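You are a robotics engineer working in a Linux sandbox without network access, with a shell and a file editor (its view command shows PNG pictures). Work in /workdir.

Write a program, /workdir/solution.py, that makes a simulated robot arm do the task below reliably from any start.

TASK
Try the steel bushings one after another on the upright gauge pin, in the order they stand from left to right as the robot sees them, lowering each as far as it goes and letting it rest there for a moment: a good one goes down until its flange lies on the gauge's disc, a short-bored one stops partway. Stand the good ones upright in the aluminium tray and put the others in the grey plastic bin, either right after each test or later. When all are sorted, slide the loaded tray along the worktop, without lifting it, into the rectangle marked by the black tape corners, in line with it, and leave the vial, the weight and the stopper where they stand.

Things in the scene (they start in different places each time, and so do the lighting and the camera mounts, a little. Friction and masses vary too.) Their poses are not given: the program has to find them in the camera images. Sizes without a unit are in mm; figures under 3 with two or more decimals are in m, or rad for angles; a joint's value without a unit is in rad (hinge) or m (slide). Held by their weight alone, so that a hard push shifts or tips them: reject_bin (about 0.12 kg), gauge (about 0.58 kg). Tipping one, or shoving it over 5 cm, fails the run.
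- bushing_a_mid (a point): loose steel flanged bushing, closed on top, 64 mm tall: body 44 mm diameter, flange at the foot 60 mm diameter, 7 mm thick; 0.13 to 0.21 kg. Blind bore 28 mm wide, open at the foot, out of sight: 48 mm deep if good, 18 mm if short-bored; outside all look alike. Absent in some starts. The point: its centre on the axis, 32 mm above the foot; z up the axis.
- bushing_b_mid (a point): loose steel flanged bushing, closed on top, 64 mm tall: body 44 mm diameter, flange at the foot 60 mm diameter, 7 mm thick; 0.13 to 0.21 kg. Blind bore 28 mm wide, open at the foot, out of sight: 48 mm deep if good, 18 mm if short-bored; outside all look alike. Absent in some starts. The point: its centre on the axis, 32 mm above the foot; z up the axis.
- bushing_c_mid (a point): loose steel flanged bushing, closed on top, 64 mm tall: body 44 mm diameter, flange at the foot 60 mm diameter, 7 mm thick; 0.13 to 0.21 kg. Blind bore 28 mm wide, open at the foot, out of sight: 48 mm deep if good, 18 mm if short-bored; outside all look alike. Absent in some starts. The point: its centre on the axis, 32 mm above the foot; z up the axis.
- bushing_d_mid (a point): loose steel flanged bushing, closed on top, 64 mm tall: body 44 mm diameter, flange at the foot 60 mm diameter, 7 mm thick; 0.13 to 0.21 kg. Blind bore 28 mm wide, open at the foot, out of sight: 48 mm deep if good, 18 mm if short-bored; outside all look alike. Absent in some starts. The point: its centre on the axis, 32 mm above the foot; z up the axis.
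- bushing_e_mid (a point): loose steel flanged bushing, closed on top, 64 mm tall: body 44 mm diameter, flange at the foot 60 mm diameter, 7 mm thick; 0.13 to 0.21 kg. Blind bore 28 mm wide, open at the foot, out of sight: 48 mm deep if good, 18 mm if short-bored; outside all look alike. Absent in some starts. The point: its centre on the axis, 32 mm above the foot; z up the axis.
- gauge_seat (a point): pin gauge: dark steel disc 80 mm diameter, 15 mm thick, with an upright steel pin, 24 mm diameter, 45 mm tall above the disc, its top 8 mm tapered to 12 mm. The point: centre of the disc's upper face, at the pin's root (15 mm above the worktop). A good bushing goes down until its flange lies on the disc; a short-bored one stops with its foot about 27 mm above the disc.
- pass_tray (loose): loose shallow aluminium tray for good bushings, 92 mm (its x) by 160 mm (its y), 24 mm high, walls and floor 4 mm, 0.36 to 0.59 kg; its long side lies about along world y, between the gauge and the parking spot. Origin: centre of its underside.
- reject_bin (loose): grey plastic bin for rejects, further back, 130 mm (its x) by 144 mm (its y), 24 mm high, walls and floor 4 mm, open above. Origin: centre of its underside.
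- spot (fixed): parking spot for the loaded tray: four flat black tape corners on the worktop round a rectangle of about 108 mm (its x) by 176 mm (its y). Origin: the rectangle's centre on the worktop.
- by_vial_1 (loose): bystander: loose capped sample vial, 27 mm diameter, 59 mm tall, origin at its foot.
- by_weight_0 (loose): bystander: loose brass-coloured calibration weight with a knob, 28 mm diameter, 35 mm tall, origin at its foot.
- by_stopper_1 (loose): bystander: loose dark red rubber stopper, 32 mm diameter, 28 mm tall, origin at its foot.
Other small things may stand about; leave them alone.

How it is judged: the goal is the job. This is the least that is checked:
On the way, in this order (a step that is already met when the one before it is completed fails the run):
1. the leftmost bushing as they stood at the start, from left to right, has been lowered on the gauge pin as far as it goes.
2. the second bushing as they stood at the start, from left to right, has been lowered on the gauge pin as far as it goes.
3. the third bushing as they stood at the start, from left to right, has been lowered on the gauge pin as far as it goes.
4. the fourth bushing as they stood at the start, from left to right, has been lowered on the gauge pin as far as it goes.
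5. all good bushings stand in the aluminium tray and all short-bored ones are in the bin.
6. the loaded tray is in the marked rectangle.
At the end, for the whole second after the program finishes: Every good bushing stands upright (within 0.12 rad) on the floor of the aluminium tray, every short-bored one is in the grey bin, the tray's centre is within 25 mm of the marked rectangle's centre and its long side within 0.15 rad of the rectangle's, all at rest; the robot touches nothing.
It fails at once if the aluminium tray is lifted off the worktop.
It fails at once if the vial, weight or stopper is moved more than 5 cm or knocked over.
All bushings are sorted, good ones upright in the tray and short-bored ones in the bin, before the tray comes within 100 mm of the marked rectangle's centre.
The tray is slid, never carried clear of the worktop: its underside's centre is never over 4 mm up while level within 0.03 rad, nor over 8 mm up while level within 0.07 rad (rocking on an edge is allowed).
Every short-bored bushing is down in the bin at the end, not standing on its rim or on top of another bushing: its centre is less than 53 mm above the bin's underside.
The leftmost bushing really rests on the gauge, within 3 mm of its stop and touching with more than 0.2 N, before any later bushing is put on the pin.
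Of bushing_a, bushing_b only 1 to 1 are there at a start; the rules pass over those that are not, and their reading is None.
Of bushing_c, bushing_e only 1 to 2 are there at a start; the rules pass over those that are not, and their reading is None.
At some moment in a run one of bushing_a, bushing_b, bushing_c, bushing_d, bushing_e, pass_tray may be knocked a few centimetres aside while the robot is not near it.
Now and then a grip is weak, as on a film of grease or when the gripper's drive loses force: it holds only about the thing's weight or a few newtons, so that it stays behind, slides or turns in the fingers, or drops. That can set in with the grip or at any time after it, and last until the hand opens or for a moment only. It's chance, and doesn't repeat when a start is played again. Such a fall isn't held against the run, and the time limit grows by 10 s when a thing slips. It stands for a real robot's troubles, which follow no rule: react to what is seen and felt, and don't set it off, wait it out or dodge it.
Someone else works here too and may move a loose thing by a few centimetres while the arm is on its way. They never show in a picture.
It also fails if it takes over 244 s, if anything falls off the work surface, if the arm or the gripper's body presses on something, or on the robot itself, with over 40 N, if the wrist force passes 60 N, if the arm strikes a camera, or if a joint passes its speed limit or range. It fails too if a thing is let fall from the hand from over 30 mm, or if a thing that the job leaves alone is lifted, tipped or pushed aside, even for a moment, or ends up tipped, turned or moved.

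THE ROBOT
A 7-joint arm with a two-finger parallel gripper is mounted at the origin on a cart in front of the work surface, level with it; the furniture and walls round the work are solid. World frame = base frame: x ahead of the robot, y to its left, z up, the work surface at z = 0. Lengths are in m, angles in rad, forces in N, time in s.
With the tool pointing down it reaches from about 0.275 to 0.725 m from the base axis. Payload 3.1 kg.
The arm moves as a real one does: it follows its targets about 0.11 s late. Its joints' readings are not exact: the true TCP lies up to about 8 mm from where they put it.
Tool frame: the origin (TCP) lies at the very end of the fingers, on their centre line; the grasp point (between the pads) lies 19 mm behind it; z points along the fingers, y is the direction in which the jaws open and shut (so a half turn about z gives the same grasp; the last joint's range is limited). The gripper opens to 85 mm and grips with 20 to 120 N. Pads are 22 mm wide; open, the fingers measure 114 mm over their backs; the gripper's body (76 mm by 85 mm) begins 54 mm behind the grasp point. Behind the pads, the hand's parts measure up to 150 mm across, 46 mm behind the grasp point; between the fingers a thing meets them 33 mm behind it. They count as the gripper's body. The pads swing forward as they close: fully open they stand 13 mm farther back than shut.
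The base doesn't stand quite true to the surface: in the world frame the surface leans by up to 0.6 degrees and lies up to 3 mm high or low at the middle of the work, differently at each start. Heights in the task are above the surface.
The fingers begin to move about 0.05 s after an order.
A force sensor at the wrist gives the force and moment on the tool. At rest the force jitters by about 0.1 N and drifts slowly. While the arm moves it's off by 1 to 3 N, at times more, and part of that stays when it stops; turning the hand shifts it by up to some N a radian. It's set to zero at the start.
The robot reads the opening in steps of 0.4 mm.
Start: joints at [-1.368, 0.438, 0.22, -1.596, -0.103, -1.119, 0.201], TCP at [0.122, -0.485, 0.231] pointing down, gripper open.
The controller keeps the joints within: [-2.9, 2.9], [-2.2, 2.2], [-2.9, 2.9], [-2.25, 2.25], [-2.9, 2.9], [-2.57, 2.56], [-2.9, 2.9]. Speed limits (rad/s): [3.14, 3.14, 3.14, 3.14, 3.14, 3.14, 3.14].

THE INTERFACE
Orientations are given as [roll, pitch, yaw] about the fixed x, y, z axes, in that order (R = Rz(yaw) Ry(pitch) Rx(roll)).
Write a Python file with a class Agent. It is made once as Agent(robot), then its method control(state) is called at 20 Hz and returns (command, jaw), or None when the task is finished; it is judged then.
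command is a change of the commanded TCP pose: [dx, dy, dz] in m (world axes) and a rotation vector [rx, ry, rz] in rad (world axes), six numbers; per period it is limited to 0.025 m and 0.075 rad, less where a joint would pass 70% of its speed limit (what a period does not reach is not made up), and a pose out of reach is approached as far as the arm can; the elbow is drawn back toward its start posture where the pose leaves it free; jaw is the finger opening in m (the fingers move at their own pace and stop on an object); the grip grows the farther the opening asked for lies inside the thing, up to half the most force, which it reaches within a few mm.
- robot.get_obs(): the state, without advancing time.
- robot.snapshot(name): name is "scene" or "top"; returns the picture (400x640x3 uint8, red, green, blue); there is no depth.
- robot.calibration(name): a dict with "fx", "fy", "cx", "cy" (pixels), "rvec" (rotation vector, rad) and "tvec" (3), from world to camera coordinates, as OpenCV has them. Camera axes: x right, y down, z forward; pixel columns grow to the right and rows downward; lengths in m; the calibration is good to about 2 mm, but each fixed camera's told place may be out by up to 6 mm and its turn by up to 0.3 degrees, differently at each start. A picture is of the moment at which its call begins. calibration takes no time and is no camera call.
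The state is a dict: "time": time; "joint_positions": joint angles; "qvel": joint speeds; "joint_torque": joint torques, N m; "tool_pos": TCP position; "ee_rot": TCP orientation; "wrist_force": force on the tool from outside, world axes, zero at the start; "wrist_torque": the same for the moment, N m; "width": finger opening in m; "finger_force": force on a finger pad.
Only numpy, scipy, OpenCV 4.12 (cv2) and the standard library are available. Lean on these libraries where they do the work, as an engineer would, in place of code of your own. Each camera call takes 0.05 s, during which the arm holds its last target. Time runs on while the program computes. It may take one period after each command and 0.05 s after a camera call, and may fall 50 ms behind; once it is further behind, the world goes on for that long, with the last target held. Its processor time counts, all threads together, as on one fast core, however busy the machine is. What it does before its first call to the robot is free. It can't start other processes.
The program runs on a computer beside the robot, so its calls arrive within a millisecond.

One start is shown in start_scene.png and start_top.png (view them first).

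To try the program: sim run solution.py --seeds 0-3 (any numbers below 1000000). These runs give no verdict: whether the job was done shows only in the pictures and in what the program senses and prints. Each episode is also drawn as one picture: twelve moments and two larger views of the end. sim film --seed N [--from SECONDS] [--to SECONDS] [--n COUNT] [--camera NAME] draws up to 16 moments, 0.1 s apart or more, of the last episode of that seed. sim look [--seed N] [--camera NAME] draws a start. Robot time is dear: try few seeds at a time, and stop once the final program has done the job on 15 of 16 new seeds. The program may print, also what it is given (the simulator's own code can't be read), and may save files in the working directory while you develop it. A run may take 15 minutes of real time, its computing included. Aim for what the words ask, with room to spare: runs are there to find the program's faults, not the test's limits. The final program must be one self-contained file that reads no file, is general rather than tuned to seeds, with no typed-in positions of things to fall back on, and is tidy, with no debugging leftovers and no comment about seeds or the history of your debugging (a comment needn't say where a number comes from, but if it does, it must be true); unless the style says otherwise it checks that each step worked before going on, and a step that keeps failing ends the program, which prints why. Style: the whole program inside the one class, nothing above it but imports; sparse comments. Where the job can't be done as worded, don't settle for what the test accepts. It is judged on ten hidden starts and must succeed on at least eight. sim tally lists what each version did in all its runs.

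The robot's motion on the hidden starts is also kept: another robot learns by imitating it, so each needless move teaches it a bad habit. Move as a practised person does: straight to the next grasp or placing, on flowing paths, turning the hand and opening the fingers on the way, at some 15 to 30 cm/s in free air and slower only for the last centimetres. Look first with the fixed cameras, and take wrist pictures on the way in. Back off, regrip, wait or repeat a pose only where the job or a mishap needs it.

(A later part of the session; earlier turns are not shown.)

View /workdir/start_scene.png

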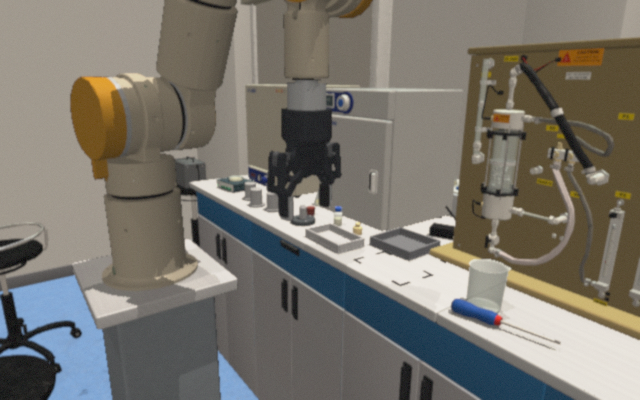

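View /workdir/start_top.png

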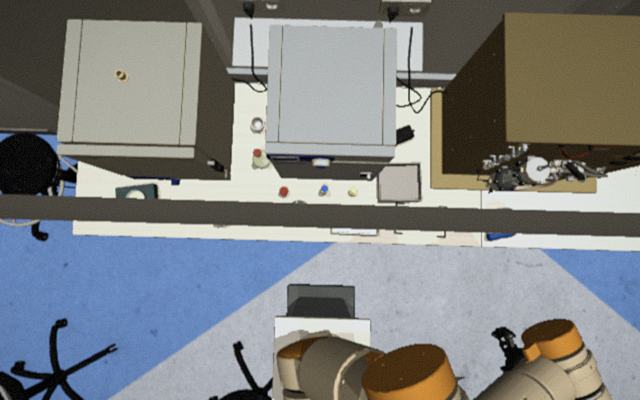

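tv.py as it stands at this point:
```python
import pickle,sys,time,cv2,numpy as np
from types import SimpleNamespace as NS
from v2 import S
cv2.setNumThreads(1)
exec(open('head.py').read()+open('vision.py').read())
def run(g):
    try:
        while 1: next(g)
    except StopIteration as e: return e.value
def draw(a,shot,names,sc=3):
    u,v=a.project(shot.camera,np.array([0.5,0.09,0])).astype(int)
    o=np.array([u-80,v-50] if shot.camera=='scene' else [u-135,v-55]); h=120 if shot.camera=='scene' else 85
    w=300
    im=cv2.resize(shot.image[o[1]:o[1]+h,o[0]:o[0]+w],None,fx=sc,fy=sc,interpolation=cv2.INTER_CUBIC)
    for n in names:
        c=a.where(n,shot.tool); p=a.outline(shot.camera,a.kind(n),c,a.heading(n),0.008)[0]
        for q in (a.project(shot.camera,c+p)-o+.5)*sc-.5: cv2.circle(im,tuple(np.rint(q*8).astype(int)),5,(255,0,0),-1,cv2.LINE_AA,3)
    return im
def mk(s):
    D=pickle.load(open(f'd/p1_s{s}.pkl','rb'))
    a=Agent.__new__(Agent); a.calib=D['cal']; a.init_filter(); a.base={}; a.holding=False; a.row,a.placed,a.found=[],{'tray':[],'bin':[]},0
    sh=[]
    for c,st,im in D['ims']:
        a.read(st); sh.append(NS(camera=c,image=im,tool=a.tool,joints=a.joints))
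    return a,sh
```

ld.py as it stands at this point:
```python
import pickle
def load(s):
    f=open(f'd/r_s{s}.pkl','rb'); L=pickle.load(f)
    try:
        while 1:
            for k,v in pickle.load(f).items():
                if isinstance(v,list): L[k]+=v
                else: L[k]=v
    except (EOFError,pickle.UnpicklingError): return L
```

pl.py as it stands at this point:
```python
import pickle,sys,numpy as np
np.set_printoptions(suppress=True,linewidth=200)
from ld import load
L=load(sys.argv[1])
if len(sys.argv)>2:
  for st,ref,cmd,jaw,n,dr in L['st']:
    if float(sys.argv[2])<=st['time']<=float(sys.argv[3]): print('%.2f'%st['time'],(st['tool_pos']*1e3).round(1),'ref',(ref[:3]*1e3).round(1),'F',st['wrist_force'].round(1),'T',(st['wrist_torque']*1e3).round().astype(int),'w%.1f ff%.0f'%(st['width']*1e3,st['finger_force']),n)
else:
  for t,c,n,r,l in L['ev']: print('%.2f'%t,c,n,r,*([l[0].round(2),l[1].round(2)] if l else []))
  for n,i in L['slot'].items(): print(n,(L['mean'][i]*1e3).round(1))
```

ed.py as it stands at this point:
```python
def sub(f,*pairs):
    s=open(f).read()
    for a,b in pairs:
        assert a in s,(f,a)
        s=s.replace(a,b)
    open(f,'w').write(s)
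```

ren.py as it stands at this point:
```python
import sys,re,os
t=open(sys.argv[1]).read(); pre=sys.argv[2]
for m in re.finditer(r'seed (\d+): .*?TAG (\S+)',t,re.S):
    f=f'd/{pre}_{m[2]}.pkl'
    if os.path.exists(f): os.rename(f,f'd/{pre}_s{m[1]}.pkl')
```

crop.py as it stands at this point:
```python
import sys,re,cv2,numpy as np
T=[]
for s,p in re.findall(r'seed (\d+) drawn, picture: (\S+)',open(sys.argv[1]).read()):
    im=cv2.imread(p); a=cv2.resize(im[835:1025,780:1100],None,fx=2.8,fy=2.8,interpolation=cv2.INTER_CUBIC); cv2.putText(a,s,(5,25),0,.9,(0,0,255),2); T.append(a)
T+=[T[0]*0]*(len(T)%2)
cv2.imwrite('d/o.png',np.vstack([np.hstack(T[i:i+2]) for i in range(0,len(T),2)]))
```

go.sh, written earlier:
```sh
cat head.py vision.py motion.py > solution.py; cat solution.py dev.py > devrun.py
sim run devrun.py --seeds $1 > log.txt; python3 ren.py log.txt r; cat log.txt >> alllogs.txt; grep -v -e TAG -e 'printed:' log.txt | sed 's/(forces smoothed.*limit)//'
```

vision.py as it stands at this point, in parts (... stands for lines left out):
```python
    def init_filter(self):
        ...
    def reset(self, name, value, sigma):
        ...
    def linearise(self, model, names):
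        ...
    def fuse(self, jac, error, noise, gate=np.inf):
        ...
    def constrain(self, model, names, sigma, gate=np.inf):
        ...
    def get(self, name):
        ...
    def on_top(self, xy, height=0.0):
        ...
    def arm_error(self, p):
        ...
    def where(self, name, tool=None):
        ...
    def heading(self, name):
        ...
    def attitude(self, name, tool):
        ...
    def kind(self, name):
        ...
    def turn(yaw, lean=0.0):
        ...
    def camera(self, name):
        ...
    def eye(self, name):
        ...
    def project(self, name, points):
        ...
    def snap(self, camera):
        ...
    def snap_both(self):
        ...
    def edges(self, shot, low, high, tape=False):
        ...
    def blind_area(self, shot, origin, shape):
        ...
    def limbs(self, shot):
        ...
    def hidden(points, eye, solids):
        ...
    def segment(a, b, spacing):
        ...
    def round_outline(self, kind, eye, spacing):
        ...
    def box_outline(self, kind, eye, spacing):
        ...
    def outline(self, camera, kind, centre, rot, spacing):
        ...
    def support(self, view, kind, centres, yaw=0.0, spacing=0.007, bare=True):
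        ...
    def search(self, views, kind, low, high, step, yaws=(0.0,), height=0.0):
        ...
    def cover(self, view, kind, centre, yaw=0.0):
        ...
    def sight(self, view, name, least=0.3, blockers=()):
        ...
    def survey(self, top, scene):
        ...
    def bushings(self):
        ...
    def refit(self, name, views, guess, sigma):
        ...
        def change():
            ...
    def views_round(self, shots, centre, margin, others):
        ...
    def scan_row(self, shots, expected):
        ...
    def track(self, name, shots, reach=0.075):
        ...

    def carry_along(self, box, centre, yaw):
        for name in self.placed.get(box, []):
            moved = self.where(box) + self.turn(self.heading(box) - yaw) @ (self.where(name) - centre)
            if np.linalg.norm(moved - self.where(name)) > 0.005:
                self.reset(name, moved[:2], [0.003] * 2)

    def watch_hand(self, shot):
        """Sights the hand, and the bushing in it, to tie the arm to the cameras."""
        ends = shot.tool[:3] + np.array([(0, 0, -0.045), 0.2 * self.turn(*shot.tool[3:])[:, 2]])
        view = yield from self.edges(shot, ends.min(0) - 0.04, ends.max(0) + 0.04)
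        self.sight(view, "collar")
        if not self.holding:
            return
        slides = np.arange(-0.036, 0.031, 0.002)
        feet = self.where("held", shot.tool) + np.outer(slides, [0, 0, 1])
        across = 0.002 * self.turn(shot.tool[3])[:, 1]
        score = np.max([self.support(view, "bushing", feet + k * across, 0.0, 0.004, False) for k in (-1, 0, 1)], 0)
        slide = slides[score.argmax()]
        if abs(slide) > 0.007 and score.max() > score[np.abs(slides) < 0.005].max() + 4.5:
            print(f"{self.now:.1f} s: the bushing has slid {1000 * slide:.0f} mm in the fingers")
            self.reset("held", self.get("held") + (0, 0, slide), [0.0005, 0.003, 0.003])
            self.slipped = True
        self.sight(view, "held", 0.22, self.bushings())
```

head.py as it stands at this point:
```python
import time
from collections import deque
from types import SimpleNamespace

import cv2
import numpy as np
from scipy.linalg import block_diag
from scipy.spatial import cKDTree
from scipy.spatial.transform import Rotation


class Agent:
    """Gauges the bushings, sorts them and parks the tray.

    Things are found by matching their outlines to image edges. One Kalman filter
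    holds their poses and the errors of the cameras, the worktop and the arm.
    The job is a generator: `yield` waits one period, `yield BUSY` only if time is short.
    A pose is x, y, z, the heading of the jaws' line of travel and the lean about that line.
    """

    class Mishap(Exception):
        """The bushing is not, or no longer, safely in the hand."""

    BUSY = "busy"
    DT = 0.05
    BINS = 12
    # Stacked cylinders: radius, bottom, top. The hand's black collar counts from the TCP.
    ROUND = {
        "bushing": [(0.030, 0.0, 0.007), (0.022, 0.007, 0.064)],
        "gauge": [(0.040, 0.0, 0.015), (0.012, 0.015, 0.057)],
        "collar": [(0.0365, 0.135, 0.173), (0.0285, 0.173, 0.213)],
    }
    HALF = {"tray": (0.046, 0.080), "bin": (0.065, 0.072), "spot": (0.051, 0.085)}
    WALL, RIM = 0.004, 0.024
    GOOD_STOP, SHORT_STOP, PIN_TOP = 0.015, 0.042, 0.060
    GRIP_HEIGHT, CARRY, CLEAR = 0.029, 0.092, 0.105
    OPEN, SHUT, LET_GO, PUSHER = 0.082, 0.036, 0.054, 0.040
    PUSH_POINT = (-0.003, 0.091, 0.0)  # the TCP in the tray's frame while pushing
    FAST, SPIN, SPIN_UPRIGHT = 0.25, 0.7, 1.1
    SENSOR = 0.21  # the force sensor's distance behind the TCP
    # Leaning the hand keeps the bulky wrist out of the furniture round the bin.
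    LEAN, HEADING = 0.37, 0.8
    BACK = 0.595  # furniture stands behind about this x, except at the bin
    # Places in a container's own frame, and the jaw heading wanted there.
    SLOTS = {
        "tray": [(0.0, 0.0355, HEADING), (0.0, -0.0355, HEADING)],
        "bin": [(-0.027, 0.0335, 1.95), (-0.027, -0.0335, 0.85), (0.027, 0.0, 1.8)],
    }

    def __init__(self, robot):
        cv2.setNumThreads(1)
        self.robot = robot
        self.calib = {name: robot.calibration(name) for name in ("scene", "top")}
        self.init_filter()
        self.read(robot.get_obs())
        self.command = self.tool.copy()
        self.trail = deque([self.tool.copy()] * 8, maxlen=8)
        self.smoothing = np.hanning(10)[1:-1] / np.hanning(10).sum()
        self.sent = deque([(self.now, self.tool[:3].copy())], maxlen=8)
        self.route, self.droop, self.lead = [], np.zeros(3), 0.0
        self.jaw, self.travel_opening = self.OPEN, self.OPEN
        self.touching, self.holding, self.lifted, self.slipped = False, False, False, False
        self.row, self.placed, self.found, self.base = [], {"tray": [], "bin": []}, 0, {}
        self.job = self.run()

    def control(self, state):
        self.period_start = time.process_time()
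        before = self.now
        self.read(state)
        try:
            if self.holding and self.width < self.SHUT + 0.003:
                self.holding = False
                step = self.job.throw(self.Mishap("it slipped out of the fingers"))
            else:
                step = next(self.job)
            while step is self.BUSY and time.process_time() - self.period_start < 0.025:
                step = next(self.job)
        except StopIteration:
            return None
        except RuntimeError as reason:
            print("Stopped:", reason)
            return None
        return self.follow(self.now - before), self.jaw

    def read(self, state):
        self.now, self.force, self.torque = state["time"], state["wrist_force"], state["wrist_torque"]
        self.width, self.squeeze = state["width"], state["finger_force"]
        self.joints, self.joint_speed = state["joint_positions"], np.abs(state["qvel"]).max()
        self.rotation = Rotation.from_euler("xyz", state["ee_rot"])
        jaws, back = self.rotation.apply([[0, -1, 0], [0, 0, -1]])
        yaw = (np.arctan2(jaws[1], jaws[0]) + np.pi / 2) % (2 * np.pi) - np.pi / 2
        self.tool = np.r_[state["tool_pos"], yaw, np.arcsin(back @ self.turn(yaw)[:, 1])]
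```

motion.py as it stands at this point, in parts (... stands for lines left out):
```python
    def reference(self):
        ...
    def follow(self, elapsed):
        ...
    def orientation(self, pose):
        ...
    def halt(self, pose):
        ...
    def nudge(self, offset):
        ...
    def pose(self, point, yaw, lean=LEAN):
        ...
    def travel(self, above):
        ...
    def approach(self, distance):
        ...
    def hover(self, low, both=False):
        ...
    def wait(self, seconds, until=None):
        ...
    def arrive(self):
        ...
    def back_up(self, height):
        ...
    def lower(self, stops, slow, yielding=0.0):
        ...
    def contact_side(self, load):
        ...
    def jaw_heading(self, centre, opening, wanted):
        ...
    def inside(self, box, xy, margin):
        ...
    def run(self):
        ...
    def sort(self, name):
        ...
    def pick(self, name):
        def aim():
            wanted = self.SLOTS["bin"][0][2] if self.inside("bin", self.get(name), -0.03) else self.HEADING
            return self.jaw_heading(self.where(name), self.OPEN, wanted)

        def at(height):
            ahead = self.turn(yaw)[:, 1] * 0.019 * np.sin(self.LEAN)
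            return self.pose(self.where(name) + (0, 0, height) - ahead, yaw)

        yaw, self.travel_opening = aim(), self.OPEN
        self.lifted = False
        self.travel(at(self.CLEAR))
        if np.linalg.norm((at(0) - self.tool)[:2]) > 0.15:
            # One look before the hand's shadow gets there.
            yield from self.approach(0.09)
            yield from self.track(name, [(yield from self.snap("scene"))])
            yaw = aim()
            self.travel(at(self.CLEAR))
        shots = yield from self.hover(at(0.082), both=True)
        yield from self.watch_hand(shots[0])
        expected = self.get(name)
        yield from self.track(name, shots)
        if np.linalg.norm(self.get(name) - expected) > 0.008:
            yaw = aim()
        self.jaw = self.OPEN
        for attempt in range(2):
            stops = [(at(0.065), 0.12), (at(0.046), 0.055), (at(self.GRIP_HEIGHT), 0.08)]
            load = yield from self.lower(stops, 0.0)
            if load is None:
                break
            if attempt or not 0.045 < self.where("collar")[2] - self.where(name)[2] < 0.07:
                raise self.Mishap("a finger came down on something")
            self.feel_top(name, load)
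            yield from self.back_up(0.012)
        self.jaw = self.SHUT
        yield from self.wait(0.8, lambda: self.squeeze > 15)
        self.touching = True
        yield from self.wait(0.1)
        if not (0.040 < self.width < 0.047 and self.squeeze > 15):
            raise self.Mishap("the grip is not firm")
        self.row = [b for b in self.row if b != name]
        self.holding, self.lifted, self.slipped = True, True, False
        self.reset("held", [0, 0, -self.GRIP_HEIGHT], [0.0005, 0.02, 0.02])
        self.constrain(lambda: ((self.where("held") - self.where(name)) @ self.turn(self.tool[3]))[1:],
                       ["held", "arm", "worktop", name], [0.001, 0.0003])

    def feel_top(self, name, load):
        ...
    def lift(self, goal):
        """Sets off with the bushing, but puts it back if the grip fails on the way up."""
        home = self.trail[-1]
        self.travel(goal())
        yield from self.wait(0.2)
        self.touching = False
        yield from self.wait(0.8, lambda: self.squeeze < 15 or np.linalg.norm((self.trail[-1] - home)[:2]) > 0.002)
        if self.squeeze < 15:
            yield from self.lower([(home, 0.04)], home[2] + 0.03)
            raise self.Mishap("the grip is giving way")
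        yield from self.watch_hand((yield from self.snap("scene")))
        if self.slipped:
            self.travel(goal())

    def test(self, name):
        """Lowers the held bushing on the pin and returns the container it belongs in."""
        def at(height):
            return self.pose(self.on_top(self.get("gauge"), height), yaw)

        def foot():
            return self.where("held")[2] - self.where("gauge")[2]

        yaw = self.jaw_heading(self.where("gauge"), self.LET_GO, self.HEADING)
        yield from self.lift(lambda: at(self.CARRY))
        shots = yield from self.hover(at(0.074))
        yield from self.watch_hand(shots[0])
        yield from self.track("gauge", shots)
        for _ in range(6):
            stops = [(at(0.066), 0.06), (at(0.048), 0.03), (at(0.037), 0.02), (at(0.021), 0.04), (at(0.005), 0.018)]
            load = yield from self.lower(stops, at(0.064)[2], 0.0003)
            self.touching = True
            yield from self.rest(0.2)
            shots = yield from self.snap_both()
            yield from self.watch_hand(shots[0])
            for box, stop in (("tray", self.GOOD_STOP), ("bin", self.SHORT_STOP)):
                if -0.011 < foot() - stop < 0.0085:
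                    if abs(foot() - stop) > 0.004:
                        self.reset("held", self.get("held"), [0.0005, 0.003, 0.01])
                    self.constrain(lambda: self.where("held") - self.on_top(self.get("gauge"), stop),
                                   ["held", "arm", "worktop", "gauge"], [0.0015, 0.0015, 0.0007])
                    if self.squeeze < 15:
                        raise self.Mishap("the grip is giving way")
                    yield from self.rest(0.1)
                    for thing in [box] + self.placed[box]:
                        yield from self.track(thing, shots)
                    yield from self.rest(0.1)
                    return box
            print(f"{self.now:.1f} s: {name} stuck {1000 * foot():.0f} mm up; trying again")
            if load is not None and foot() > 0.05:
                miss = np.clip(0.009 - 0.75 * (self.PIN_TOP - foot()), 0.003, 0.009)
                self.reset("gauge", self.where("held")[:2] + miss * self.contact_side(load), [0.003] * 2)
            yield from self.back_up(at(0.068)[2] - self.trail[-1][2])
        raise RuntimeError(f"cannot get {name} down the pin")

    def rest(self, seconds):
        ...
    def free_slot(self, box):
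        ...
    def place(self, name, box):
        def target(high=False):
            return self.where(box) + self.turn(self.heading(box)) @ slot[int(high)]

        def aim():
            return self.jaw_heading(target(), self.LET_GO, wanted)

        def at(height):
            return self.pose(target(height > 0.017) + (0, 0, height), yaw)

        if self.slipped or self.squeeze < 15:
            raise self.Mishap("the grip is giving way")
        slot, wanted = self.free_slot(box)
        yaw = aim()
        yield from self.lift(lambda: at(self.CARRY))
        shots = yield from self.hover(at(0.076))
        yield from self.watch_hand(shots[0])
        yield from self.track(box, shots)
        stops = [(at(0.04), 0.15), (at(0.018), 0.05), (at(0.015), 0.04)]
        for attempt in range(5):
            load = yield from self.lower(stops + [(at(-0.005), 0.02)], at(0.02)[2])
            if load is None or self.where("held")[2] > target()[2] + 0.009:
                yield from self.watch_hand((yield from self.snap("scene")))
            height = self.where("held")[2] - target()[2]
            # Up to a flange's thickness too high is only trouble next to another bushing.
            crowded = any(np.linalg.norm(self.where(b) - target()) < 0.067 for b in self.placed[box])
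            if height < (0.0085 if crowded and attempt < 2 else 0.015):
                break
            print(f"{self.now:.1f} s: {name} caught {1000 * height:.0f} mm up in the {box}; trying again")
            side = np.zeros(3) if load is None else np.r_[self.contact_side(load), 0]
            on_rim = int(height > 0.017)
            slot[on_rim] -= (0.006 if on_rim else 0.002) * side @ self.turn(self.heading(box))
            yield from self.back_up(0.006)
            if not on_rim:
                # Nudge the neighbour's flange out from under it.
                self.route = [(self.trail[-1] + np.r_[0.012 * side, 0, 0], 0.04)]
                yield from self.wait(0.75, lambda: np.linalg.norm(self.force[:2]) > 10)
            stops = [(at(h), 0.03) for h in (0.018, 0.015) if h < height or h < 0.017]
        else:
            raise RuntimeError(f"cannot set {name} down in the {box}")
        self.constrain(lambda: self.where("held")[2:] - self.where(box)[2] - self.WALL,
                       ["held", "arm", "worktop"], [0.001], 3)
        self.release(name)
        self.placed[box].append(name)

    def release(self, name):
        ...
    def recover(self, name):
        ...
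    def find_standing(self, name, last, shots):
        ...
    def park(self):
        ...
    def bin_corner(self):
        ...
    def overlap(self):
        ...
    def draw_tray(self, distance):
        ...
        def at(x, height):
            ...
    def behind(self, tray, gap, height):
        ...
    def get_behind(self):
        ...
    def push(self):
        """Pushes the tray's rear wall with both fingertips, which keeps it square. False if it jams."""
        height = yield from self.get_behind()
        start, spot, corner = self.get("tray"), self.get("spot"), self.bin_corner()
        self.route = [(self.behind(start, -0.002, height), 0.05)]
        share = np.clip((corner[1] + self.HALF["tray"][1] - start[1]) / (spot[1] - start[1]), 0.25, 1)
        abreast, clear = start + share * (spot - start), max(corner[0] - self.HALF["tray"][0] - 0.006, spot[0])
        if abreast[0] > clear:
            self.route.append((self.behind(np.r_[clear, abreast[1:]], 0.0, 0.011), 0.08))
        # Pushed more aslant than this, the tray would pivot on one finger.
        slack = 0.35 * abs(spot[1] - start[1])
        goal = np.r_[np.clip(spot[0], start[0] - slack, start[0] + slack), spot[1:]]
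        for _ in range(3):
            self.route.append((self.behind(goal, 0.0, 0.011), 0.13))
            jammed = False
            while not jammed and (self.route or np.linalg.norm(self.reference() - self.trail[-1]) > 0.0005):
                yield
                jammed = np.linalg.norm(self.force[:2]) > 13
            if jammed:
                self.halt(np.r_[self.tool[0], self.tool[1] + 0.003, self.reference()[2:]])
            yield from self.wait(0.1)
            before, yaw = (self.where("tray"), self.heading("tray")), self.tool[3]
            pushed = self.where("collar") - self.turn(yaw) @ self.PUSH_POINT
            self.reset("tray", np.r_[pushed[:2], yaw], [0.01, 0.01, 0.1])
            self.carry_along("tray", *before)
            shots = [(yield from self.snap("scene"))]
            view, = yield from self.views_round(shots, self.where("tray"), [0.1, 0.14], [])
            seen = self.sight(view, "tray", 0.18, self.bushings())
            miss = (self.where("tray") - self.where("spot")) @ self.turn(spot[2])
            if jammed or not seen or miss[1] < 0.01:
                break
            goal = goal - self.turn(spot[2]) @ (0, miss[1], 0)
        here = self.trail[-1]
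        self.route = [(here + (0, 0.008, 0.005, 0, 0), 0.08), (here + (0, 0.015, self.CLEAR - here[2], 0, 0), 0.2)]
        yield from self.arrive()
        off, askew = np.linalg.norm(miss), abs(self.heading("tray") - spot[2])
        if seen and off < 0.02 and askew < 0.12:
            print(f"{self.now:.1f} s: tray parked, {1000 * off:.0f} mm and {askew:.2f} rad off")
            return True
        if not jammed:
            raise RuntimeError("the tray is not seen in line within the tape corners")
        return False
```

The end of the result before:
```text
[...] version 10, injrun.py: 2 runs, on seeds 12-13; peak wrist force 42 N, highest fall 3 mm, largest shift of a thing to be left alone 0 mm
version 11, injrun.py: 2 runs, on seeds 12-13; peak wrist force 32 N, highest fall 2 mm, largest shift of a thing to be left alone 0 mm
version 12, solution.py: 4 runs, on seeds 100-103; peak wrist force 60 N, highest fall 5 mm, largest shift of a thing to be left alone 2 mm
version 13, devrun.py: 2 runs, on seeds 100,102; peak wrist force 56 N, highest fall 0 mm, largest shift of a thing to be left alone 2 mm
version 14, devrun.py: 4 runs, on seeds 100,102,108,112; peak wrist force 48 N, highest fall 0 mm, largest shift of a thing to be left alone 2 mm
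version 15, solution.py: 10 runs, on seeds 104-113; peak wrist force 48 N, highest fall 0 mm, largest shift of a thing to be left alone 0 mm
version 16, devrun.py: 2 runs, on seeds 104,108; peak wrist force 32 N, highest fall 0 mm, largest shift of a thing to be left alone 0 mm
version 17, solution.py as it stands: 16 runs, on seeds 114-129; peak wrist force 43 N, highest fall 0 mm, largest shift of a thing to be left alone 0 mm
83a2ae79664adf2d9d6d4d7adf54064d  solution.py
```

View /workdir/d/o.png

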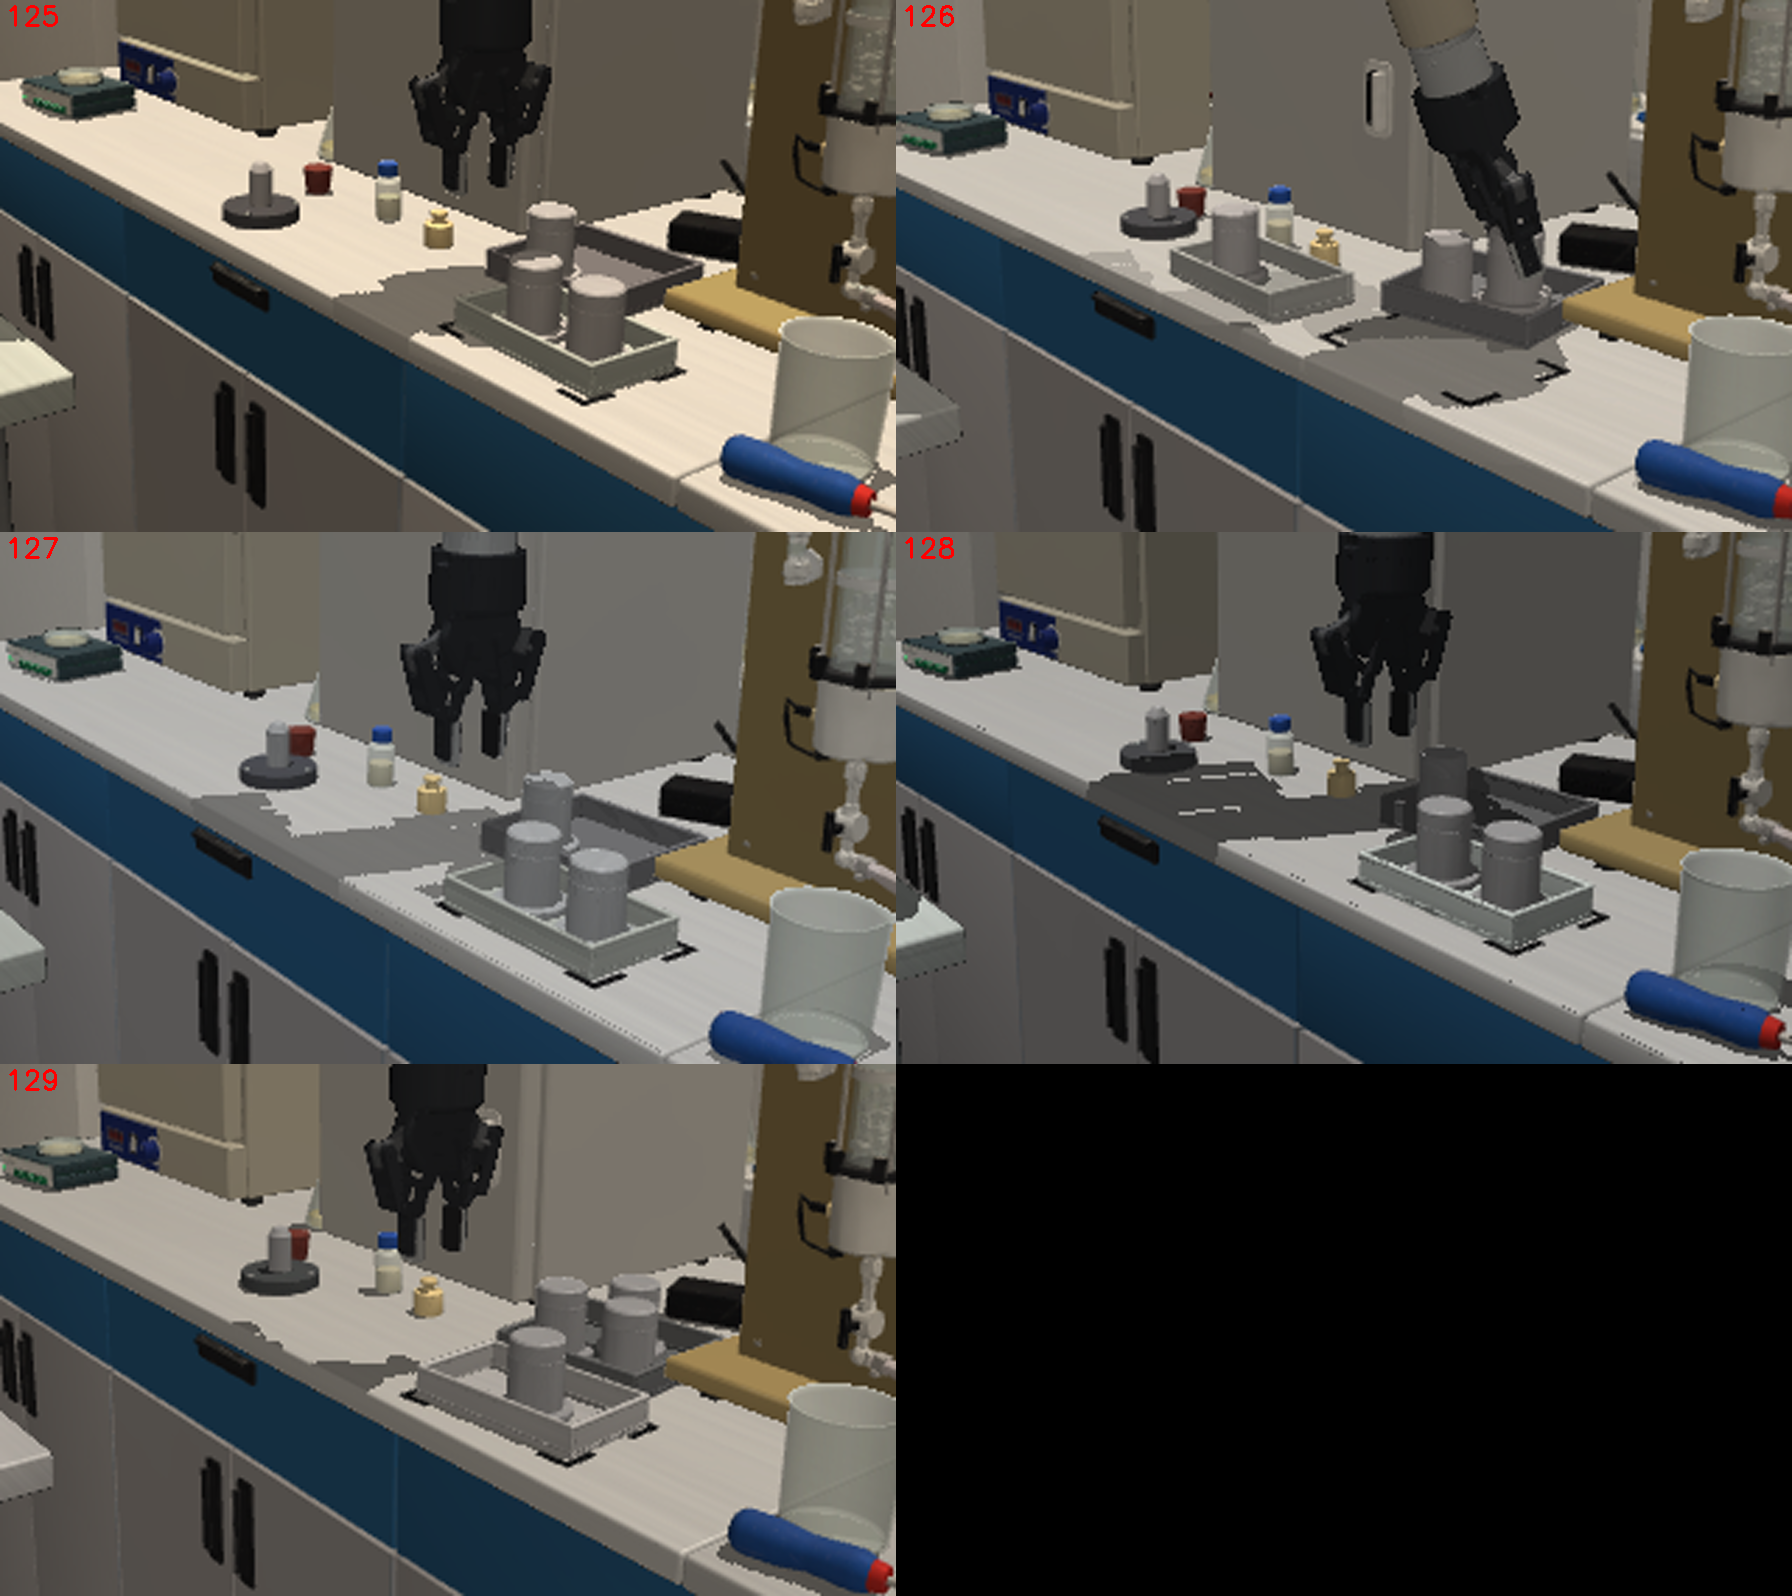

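```bash
cd /workdir; sim film --seed 128 --from 8.6 --to 12.4 --n 6; sim film --seed 126 --from 49.5 --to 52.5 --n 6; ls -t pics | head -3
```

```text
picture: /workdir/pics/part_3_128.png
picture: /workdir/pics/part_4_126.png
part_4_126.png
part_3_128.png
film_88_129.png
```

```bash
cd /workdir; python3 - <<'E'
import cv2,numpy as np
R=[]
for p,(x0,y0) in (('pics/part_3_128.png',(0.40,0.40)),('pics/part_4_126.png',(0.58,0.44))):
    im=cv2.imread(p); print(im.shape)
    cv2.imwrite('d/'+p[5:],im)
E
```

View /workdir/pics/part_3_128.png

```text
(600, 1200, 3)
(600, 1200, 3)
```

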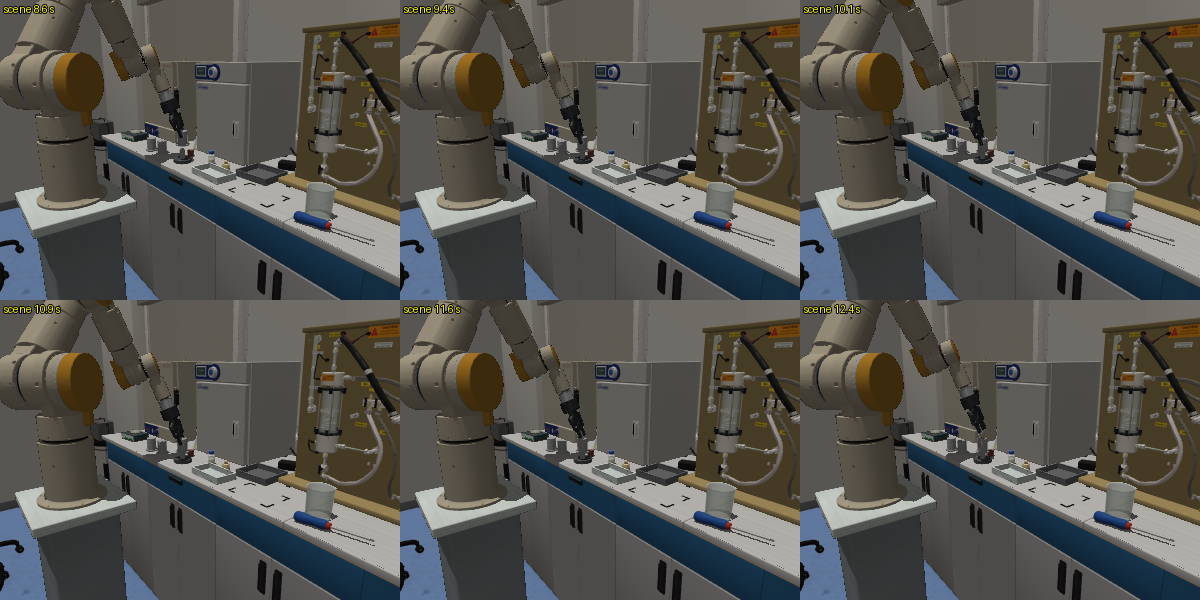

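```bash
cd /workdir; sim film --seed 128 --from 11.4 --to 11.4 --n 1; cp pics/$(ls -t pics | head -1) d/f128.png; bash go.sh 126,128; cat > sl.py <<'E'
import sys
from tv import *
from ld import load
exec(open('solution.py').read())
T=[]; show=[a.split(':') for a in sys.argv[1:] if ':' in a]
for s,t0 in show:
  L=load(s); a=Agent.__new__(Agent); a.calib=L['cal']; a.base={}
  t,sh,a.mean,a.slot=min([x for x in L['shots'] if x[1].camera=='scene'],key=lambda x:abs(x[0]-float(t0)))
  ends = sh.tool[:3] + np.array([(0, 0, -0.045), 0.2 * a.turn(*sh.tool[3:])[:, 2]])
  v=run(a.edges(sh,ends.min(0)-.04,ends.max(0)+.04)); c=a.where('held',sh.tool)
  sl=np.arange(-0.036,0.031,0.002); feet=c+np.outer(sl,[0,0,1]); ac=.002*a.turn(sh.tool[3])[:,1]
  sc=np.max([a.support(v,'bushing',feet+k*ac,0.,.004,False) for k in(-1,0,1)],0); print(s,t,c.round(3),sc.round(0).astype(int).tolist())
  o=a.project('scene',c).astype(int)-[22,36]; k=10
  im=cv2.resize(sh.image[o[1]:o[1]+56,o[0]:o[0]+44],None,fx=k,fy=k,interpolation=cv2.INTER_CUBIC); im=np.uint8((im/255)**.7*255); T.append(im.copy())
  for q,wt in zip((v.pixel-o+.5)*k,v.weight): cv2.circle(im,q.astype(int),1,(int(255*wt),int(255*wt),0),-1)
  for cc,col in((c,(255,0,0)),(feet[sc.argmax()],(0,0,255))):
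    for q in (a.project('scene',cc+a.outline('scene','bushing',cc,np.eye(3),0.007)[0])-o+.5)*k: cv2.circle(im,q.astype(int),2,col,-1)
  T.append(im)
cv2.imwrite('d/o1.png',np.hstack(T)[...,::-1])
E
python3 sl.py 128:10.3 126:51.5
```

View /workdir/d/o1.png

```text
picture: /workdir/pics/part_5_128.png
seed 126: ran (58.05 s)
  peaks : {'wrist_N': 33.72, 'joint_speed': 0.58}; upsets: ['gauge was moved 18 mm at 3.1 s', 'bushing_b knocked at 20.5 s']
    8.3 s: gauge has moved by 22 mm
    10.7 s: bushing 1 is short-bored
    18.4 s: bushing 2 has moved by 11 mm
    23.8 s: bin has moved by 23 mm
    23.9 s: bushing 2 is short-bored
    37.7 s: bushing 3 is good
    47.5 s: bushing 4 is short-bored
    51.5 s: the bushing has slid 12 mm in the fingers
    51.5 s: bushing 4 caught 25 mm up in the bin; trying again
    52.7 s: bushing 4 caught 21 mm up in the bin; trying again
    53.8 s: bushing 4 caught 28 mm up in the bin; trying again
    55.2 s: bushing 4 caught 22 mm up in the bin; trying again
    56.4 s: bushing 4 caught 29 mm up in the bin; trying again
    Stopped: cannot set bushing 4 down in the bin
seed 128: ran (47.6 s)
  peaks : {'wrist_N': 19.62, 'joint_speed': 0.59}
    10.5 s: bushing 1 is short-bored
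    23.4 s: bushing 2 is short-bored
    36.6 s: bushing 3 is good
    46.3 s: tray parked, 4 mm and 0.00 rad off
seed 126 drawn, picture: /workdir/pics/film_90_126.png
seed 128 drawn, picture: /workdir/pics/film_90_128.png
2 run
128 10.25 [0.495 0.099 0.04 ] [-2, 0, 5, 6, 6, 7, 9, 9, 9, 6, 4, 1, 0, 1, 2, 2, 2, 5, 6, 7, 6, 5, 4, 3, 0, -2, -4, -6, -8, -9, -10, -10, -12, -13]
126 51.45 [ 0.584 -0.306  0.013] [-19, -16, -16, -18, -18, -16, -13, -10, -8, -6, -4, -3, -5, -10, -10, -8, -7, -8, -8, -7, -7, -7, -5, 0, 5, 5, 2, -2, -5, -7, -8, -9, -8, -8]
```

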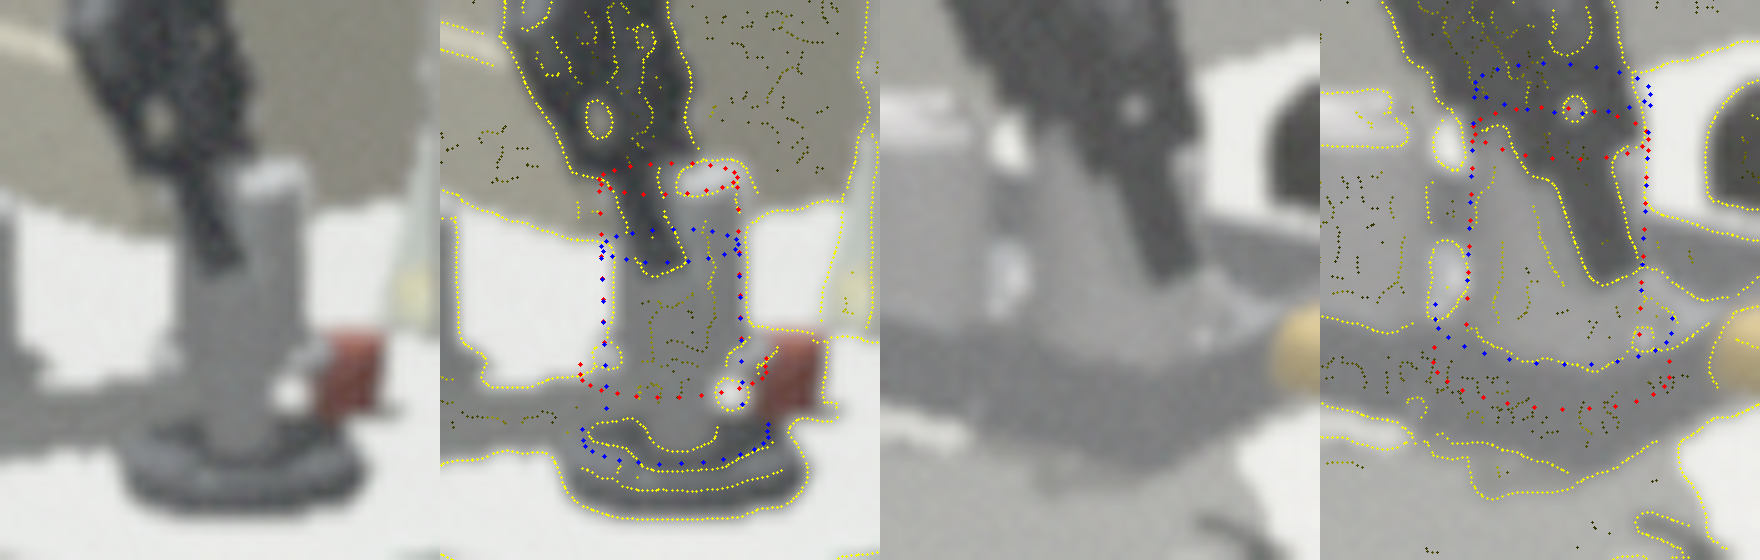

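```bash
cd /workdir; cat > sl2.py <<'E'
from tv import *
from ld import load
exec(open('solution.py').read())
from collections import defaultdict
M=defaultdict(list); F=[]
for s in [1,3,4,5,6,7,8,9,10,11,12,13,100,102,104,108,112,126,128]:
  L=load(s); a=Agent.__new__(Agent); a.calib=L['cal']; a.base={}
  for t,sh,m,sl in L['shots']:
    if sh.camera!='scene': continue
    st=[x for x in L['st'] if x[0]['time']<t-.051][-1]; k=st[4]
    if st[0]['finger_force']<30 or not('test' in k or 'place' in k): continue
    a.mean,a.slot=m,sl; c=a.where('held',sh.tool)
    kind='lift' if 'lift' in k else 'hover' if 'hover' in k else 'gauge' if 'test' in k else None
    if not kind: continue
    if kind=='gauge':
      f=(c[2]-a.where('gauge')[2])*1e3
      if f<52: F.append((round(f-(15 if f<29 else 42),1),s,'G' if f<29 else 'S'))
    ends = sh.tool[:3] + np.array([(0, 0, -0.045), 0.2 * a.turn(*sh.tool[3:])[:, 2]])
    v=run(a.edges(sh,ends.min(0)-.04,ends.max(0)+.04))
    d=np.arange(-0.036,0.023,0.002); feet=c+np.outer(d,[0,0,1]); ac=.002*a.turn(sh.tool[3])[:,1]
    sc=np.max([a.support(v,'bushing',feet+k*ac,0.,.004,False) for k in(-1,0,1)],0); z=sc[abs(d)<.005].max()
    M[kind,'down'].append((round(float(sc[d<-.007].max()-z),1),s)); M[kind,'up'].append((round(float(sc[d>.007].max()-z),1),s))
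for k,v in M.items(): print(k,len(v),'median',np.median([x[0] for x in v]),sorted(v)[-6:])
F=[(float(a),b,c) for a,b,c in F]; print(len(F),sorted(F)[:6],sorted(F)[-8:])
E
python3 sl2.py; python3 pl.py 104 6.0 6.9
```

```text
('gauge', 'down') 106 median -8.350000000000001 [(-1.1, 128), (-0.9, 10), (0.5, 1), (0.7, 7), (0.7, 128), (1.8, 128)]
('gauge', 'up') 106 median -10.4 [(-3.6, 8), (-3.4, 9), (-3.2, 128), (-3.1, 102), (-1.6, 7), (-1.5, 5)]
('hover', 'down') 131 median -12.2 [(-2.9, 126), (-1.8, 10), (-0.8, 126), (-0.1, 128), (0.0, 126), (1.3, 10)]
('hover', 'up') 131 median -10.3 [(-0.5, 128), (-0.3, 126), (1.1, 13), (2.3, 102), (5.6, 8), (9.1, 3)]
('lift', 'down') 64 median -10.600000000000001 [(-3.7, 102), (-2.9, 100), (-1.5, 126), (0.2, 128), (1.4, 128), (1.5, 128)]
('lift', 'up') 64 median -11.7 [(-5.3, 128), (-4.7, 12), (-1.5, 102), (-0.9, 12), (1.8, 102), (3.7, 102)]
78 [(-4.2, 12, 'S'), (-3.6, 102, 'S'), (-2.9, 9, 'S'), (-2.2, 1, 'S'), (-2.2, 108, 'S'), (-2.1, 1, 'G')] [(4.2, 4, 'S'), (4.3, 5, 'G'), (4.4, 1, 'S'), (4.7, 102, 'G'), (5.2, 3, 'S'), (5.6, 5, 'S'), (5.7, 1, 'S'), (6.5, 5, 'S')]
6.00 [482.5 434.   35. ] ref [481.6 433.3  32.9] F [ 1.2  0.6 -1.1] T [349 220  33] w42.2 ff61 sort/pick/wait
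6.05 [482.6 434.   35. ] ref [481.6 433.3  32.9] F [-1.2  1.2  9.3] T [ 50 -12 -18] w42.2 ff62 sort/pick/wait
6.10 [482.6 434.   34.9] ref [481.6 433.3  33.2] F [-1.5  1.4  8.9] T [ 73  57 -27] w42.2 ff62 sort/test/lift/wait
6.15 [482.6 434.   34.9] ref [481.6 433.3  34.4] F [-0.9  1.3  8.8] T [ 41 -77 -10] w42.2 ff62 sort/test/lift/wait
6.20 [482.5 433.8  34.7] ref [481.6 433.3  37.2] F [0.1 0.8 5.8] T [ 178 -195   29] w42.2 ff61 sort/test/lift/wait
6.25 [482.1 433.5  34.5] ref [481.6 433.3  42.2] F [-0.   0.5  1. ] T [299  33  26] w43.3 ff20 sort/test/lift/wait
6.30 [481.4 433.4  34.4] ref [481.6 433.3  49.1] F [ 0.3 -0.3 -0.2] T [285 130   8] w43.6 ff6 sort/test/lift/lower
6.35 [480.5 433.7  34.5] ref [481.6 433.3  56.5] F [ 1.1  0.5 -1.2] T [399 127  41] w43.6 ff6 sort/test/lift/lower
6.40 [479.1 432.5  36.5] ref [481.6 433.3  62.8] F [ 0.5 -0.4 -2.7] T [358 287  -1] w43.6 ff5 sort/test/lift/lower
6.45 [478.7 431.7  42.9] ref [481.6 433.3  66.8] F [-1.7 -1.3 -1.8] T [259 329 -37] w43.6 ff5 sort/test/lift/lower
6.50 [479.9 432.2  52. ] ref [481.6 433.3  68.2] F [-2.1 -0.5 -0.1] T [201 289 -21] w43.6 ff2 sort/test/lift/lower
6.55 [481.6 433.6  61.1] ref [481.6 433.3  67.6] F [-0.6 -0.1  1.2] T [194 269 -16] w43.3 ff3 sort/test/lift/lower
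6.60 [483.1 434.8  67.8] ref [481.6 433.3  65.9] F [ 0.2 -0.8  4.1] T [ 96 178 -16] w39.4 ff0 sort/test/lift/lower
6.65 [483.9 435.5  70.9] ref [481.6 433.3  64. ] F [0.1 0.2 2.1] T [225 179  12] w36.3 ff0 sort/recover/wait
6.70 [483.3 434.7  70.2] ref [481.6 433.3  62.2] F [0.1 1.  0.2] T [267 230  19] w35.9 ff0 sort/recover/wait
6.75 [482.6 433.4  69.2] ref [481.6 433.3  60.8] F [-0.6 -0.1 -0.3] T [211 322 -35] w41.9 ff0 sort/recover/wait
6.80 [483.3 433.8  68.8] ref [481.6 433.3  59.8] F [0.3 0.1 1.6] T [217 200   9] w49.3 ff0 sort/recover/wait
6.85 [483.2 433.9  66.1] ref [481.6 433.3  59.5] F [0.3 0.3 0.7] T [245 221  17] w53.9 ff0 sort/recover/arrive
6.90 [482.2 433.4  62.5] ref [481.6 433.3  60.4] F [ 0.1  0.1 -0.6] T [235 272 -10] w53.9 ff0 sort/recover/arrive
```

```bash
cd /workdir; python3 - <<'E'
from ed import sub
sub('vision.py',
('''    def watch_hand(self, shot):
        """Sights the hand, and the bushing in it, to tie the arm to the cameras."""
''','''    def watch_hand(self, shot, sunk=0.036, risen=0.0):
        """Sights the hand, and the bushing in it, which may have sunk or risen that far in the fingers."""
'''),
("np.arange(-0.036, 0.031, 0.002)","np.arange(-max(sunk, 0.004), max(risen, 0.004) + 0.001, 0.002)"),
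(".max() + 4.5:",".max() + 5.5:"))
sub('head.py',
('''        self.read(state)
        try:
''','''        self.read(state)
        self.slipped |= self.holding and self.squeeze < 15
        try:
'''))
sub('motion.py',
('''            yield from self.watch_hand(shots[0])
            for box, stop in (("tray", self.GOOD_STOP), ("bin", self.SHORT_STOP)):
                if -0.011 < foot() - stop < 0.0085:
''','''            # The gauge can only push it up in the fingers, and a clean stop rules that out.
            clean = load is not None and min(abs(foot() - self.GOOD_STOP), abs(foot() - self.SHORT_STOP)) < 0.004
            yield from self.watch_hand(shots[0], 0.0, 0.0 if clean else 0.022)
            for box, stop in (("tray", self.GOOD_STOP), ("bin", self.SHORT_STOP)):
                if -0.011 < foot() - stop < 0.0085:
                    if self.slipped:
                        raise self.Mishap("it shifted in the fingers, so the test is void")
'''),
('''                    if self.squeeze < 15:
                        raise self.Mishap("the grip is giving way")
                    yield from self.rest(0.1)
''','''                    yield from self.rest(0.1)
'''),
("        if self.slipped or self.squeeze < 15:\n","        if self.slipped:\n"),
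('''            if load is None or self.where("held")[2] > target()[2] + 0.009:
                yield from self.watch_hand((yield from self.snap("scene")))
''',''),
('''        self.route = [(self.behind(start, -0.002, height), 0.05)]
''','''        self.route, unloaded = [(self.behind(start, -0.002, height), 0.05)], self.force[:2].copy()
'''),
("0.0, 0.011), 0.08))","0.0, 0.011), 0.06))"),
("np.linalg.norm(self.force[:2]) > 13","np.linalg.norm(self.force[:2] - unloaded) > 10"))
E
cat > inj2.py <<'E'


_Base2 = Agent
class Agent(_Base2):
    n = 0
    def rest(s, t):
        s.n += 1
        if s.n in (1, 8): s.slipped = True; print('INJ slipped')
        yield from super().rest(t)
E
cat head.py vision.py motion.py dev.py inj2.py > injrun.py; sim run injrun.py --seeds 126 > log.txt; python3 ren.py log.txt r; cat log.txt | tee -a alllogs.txt; python3 crop.py log.txt
python3 - <<'E'
from ld import load
import cv2,numpy as np
def proj(c,P): return cv2.projectPoints(np.array(P,float).reshape(-1,3),np.array(c['rvec']),np.array(c['tvec']),np.array([[c['fx'],0,c['cx']],[0,c['fy'],c['cy']],[0,0,1]]),None)[0].reshape(-1,2)
L=load(100); c=L['cal']['scene']; u,v=proj(c,[.58,-.09,.02])[0].astype(int)
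for t,sh,_,_ in L['shots']:
  if sh.camera=='scene':
    p=sh.image[v-16:v+16,u-20:u+20].astype(float); w=np.clip(p[...,0]-p[...,2]-45,0,None); w[np.nonzero(w.sum(1)>0)[0].min()+5:]=0 if w.any() else 0
    if w.sum()>50: print('%.1f: %.2f'%(t,(w.sum(0)@np.arange(40))/w.sum()),end=' | ')
E
```

View /workdir/d/o.png

```text
seed 126: ran (18.3 s)
  peaks (forces smoothed over 0.04 s; joint_speed as a share of its limit): {'wrist_N': 19.69, 'joint_speed': 0.25}; upsets: ['gauge was moved 18 mm at 3.0 s']
  printed:
    TAG 0.03243
    8.3 s: gauge has moved by 22 mm
    INJ slipped
    10.4 s: trouble with bushing 1: it shifted in the fingers, so the test is void
    13.3 s: bushing 1 has moved by 11 mm
    14.7 s: trouble with bushing 1: the grip is not firm
    Stopped: bushing 1 is lost or has fallen over
seed 126 drawn, picture: /workdir/pics/film_91_126.png
1 run
1.4: 17.69 | 4.0: 17.66 | 4.6: 17.66 | 6.7: 17.61 | 8.3: 18.98 | 9.4: 19.05 | 12.7: 19.08 | 13.4: 19.05 | 14.2: 19.05 | 16.2: 19.05 | 17.6: 19.10 | 18.2: 19.09 | 20.3: 19.10 | 21.2: 19.05 | 24.1: 19.07 | 24.9: 19.05 | 26.0: 19.06 | 
Traceback (most recent call last):
  File "<stdin>", line 7, in <module>
ValueError: zero-size array to reduction operation minimum which has no identity
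```

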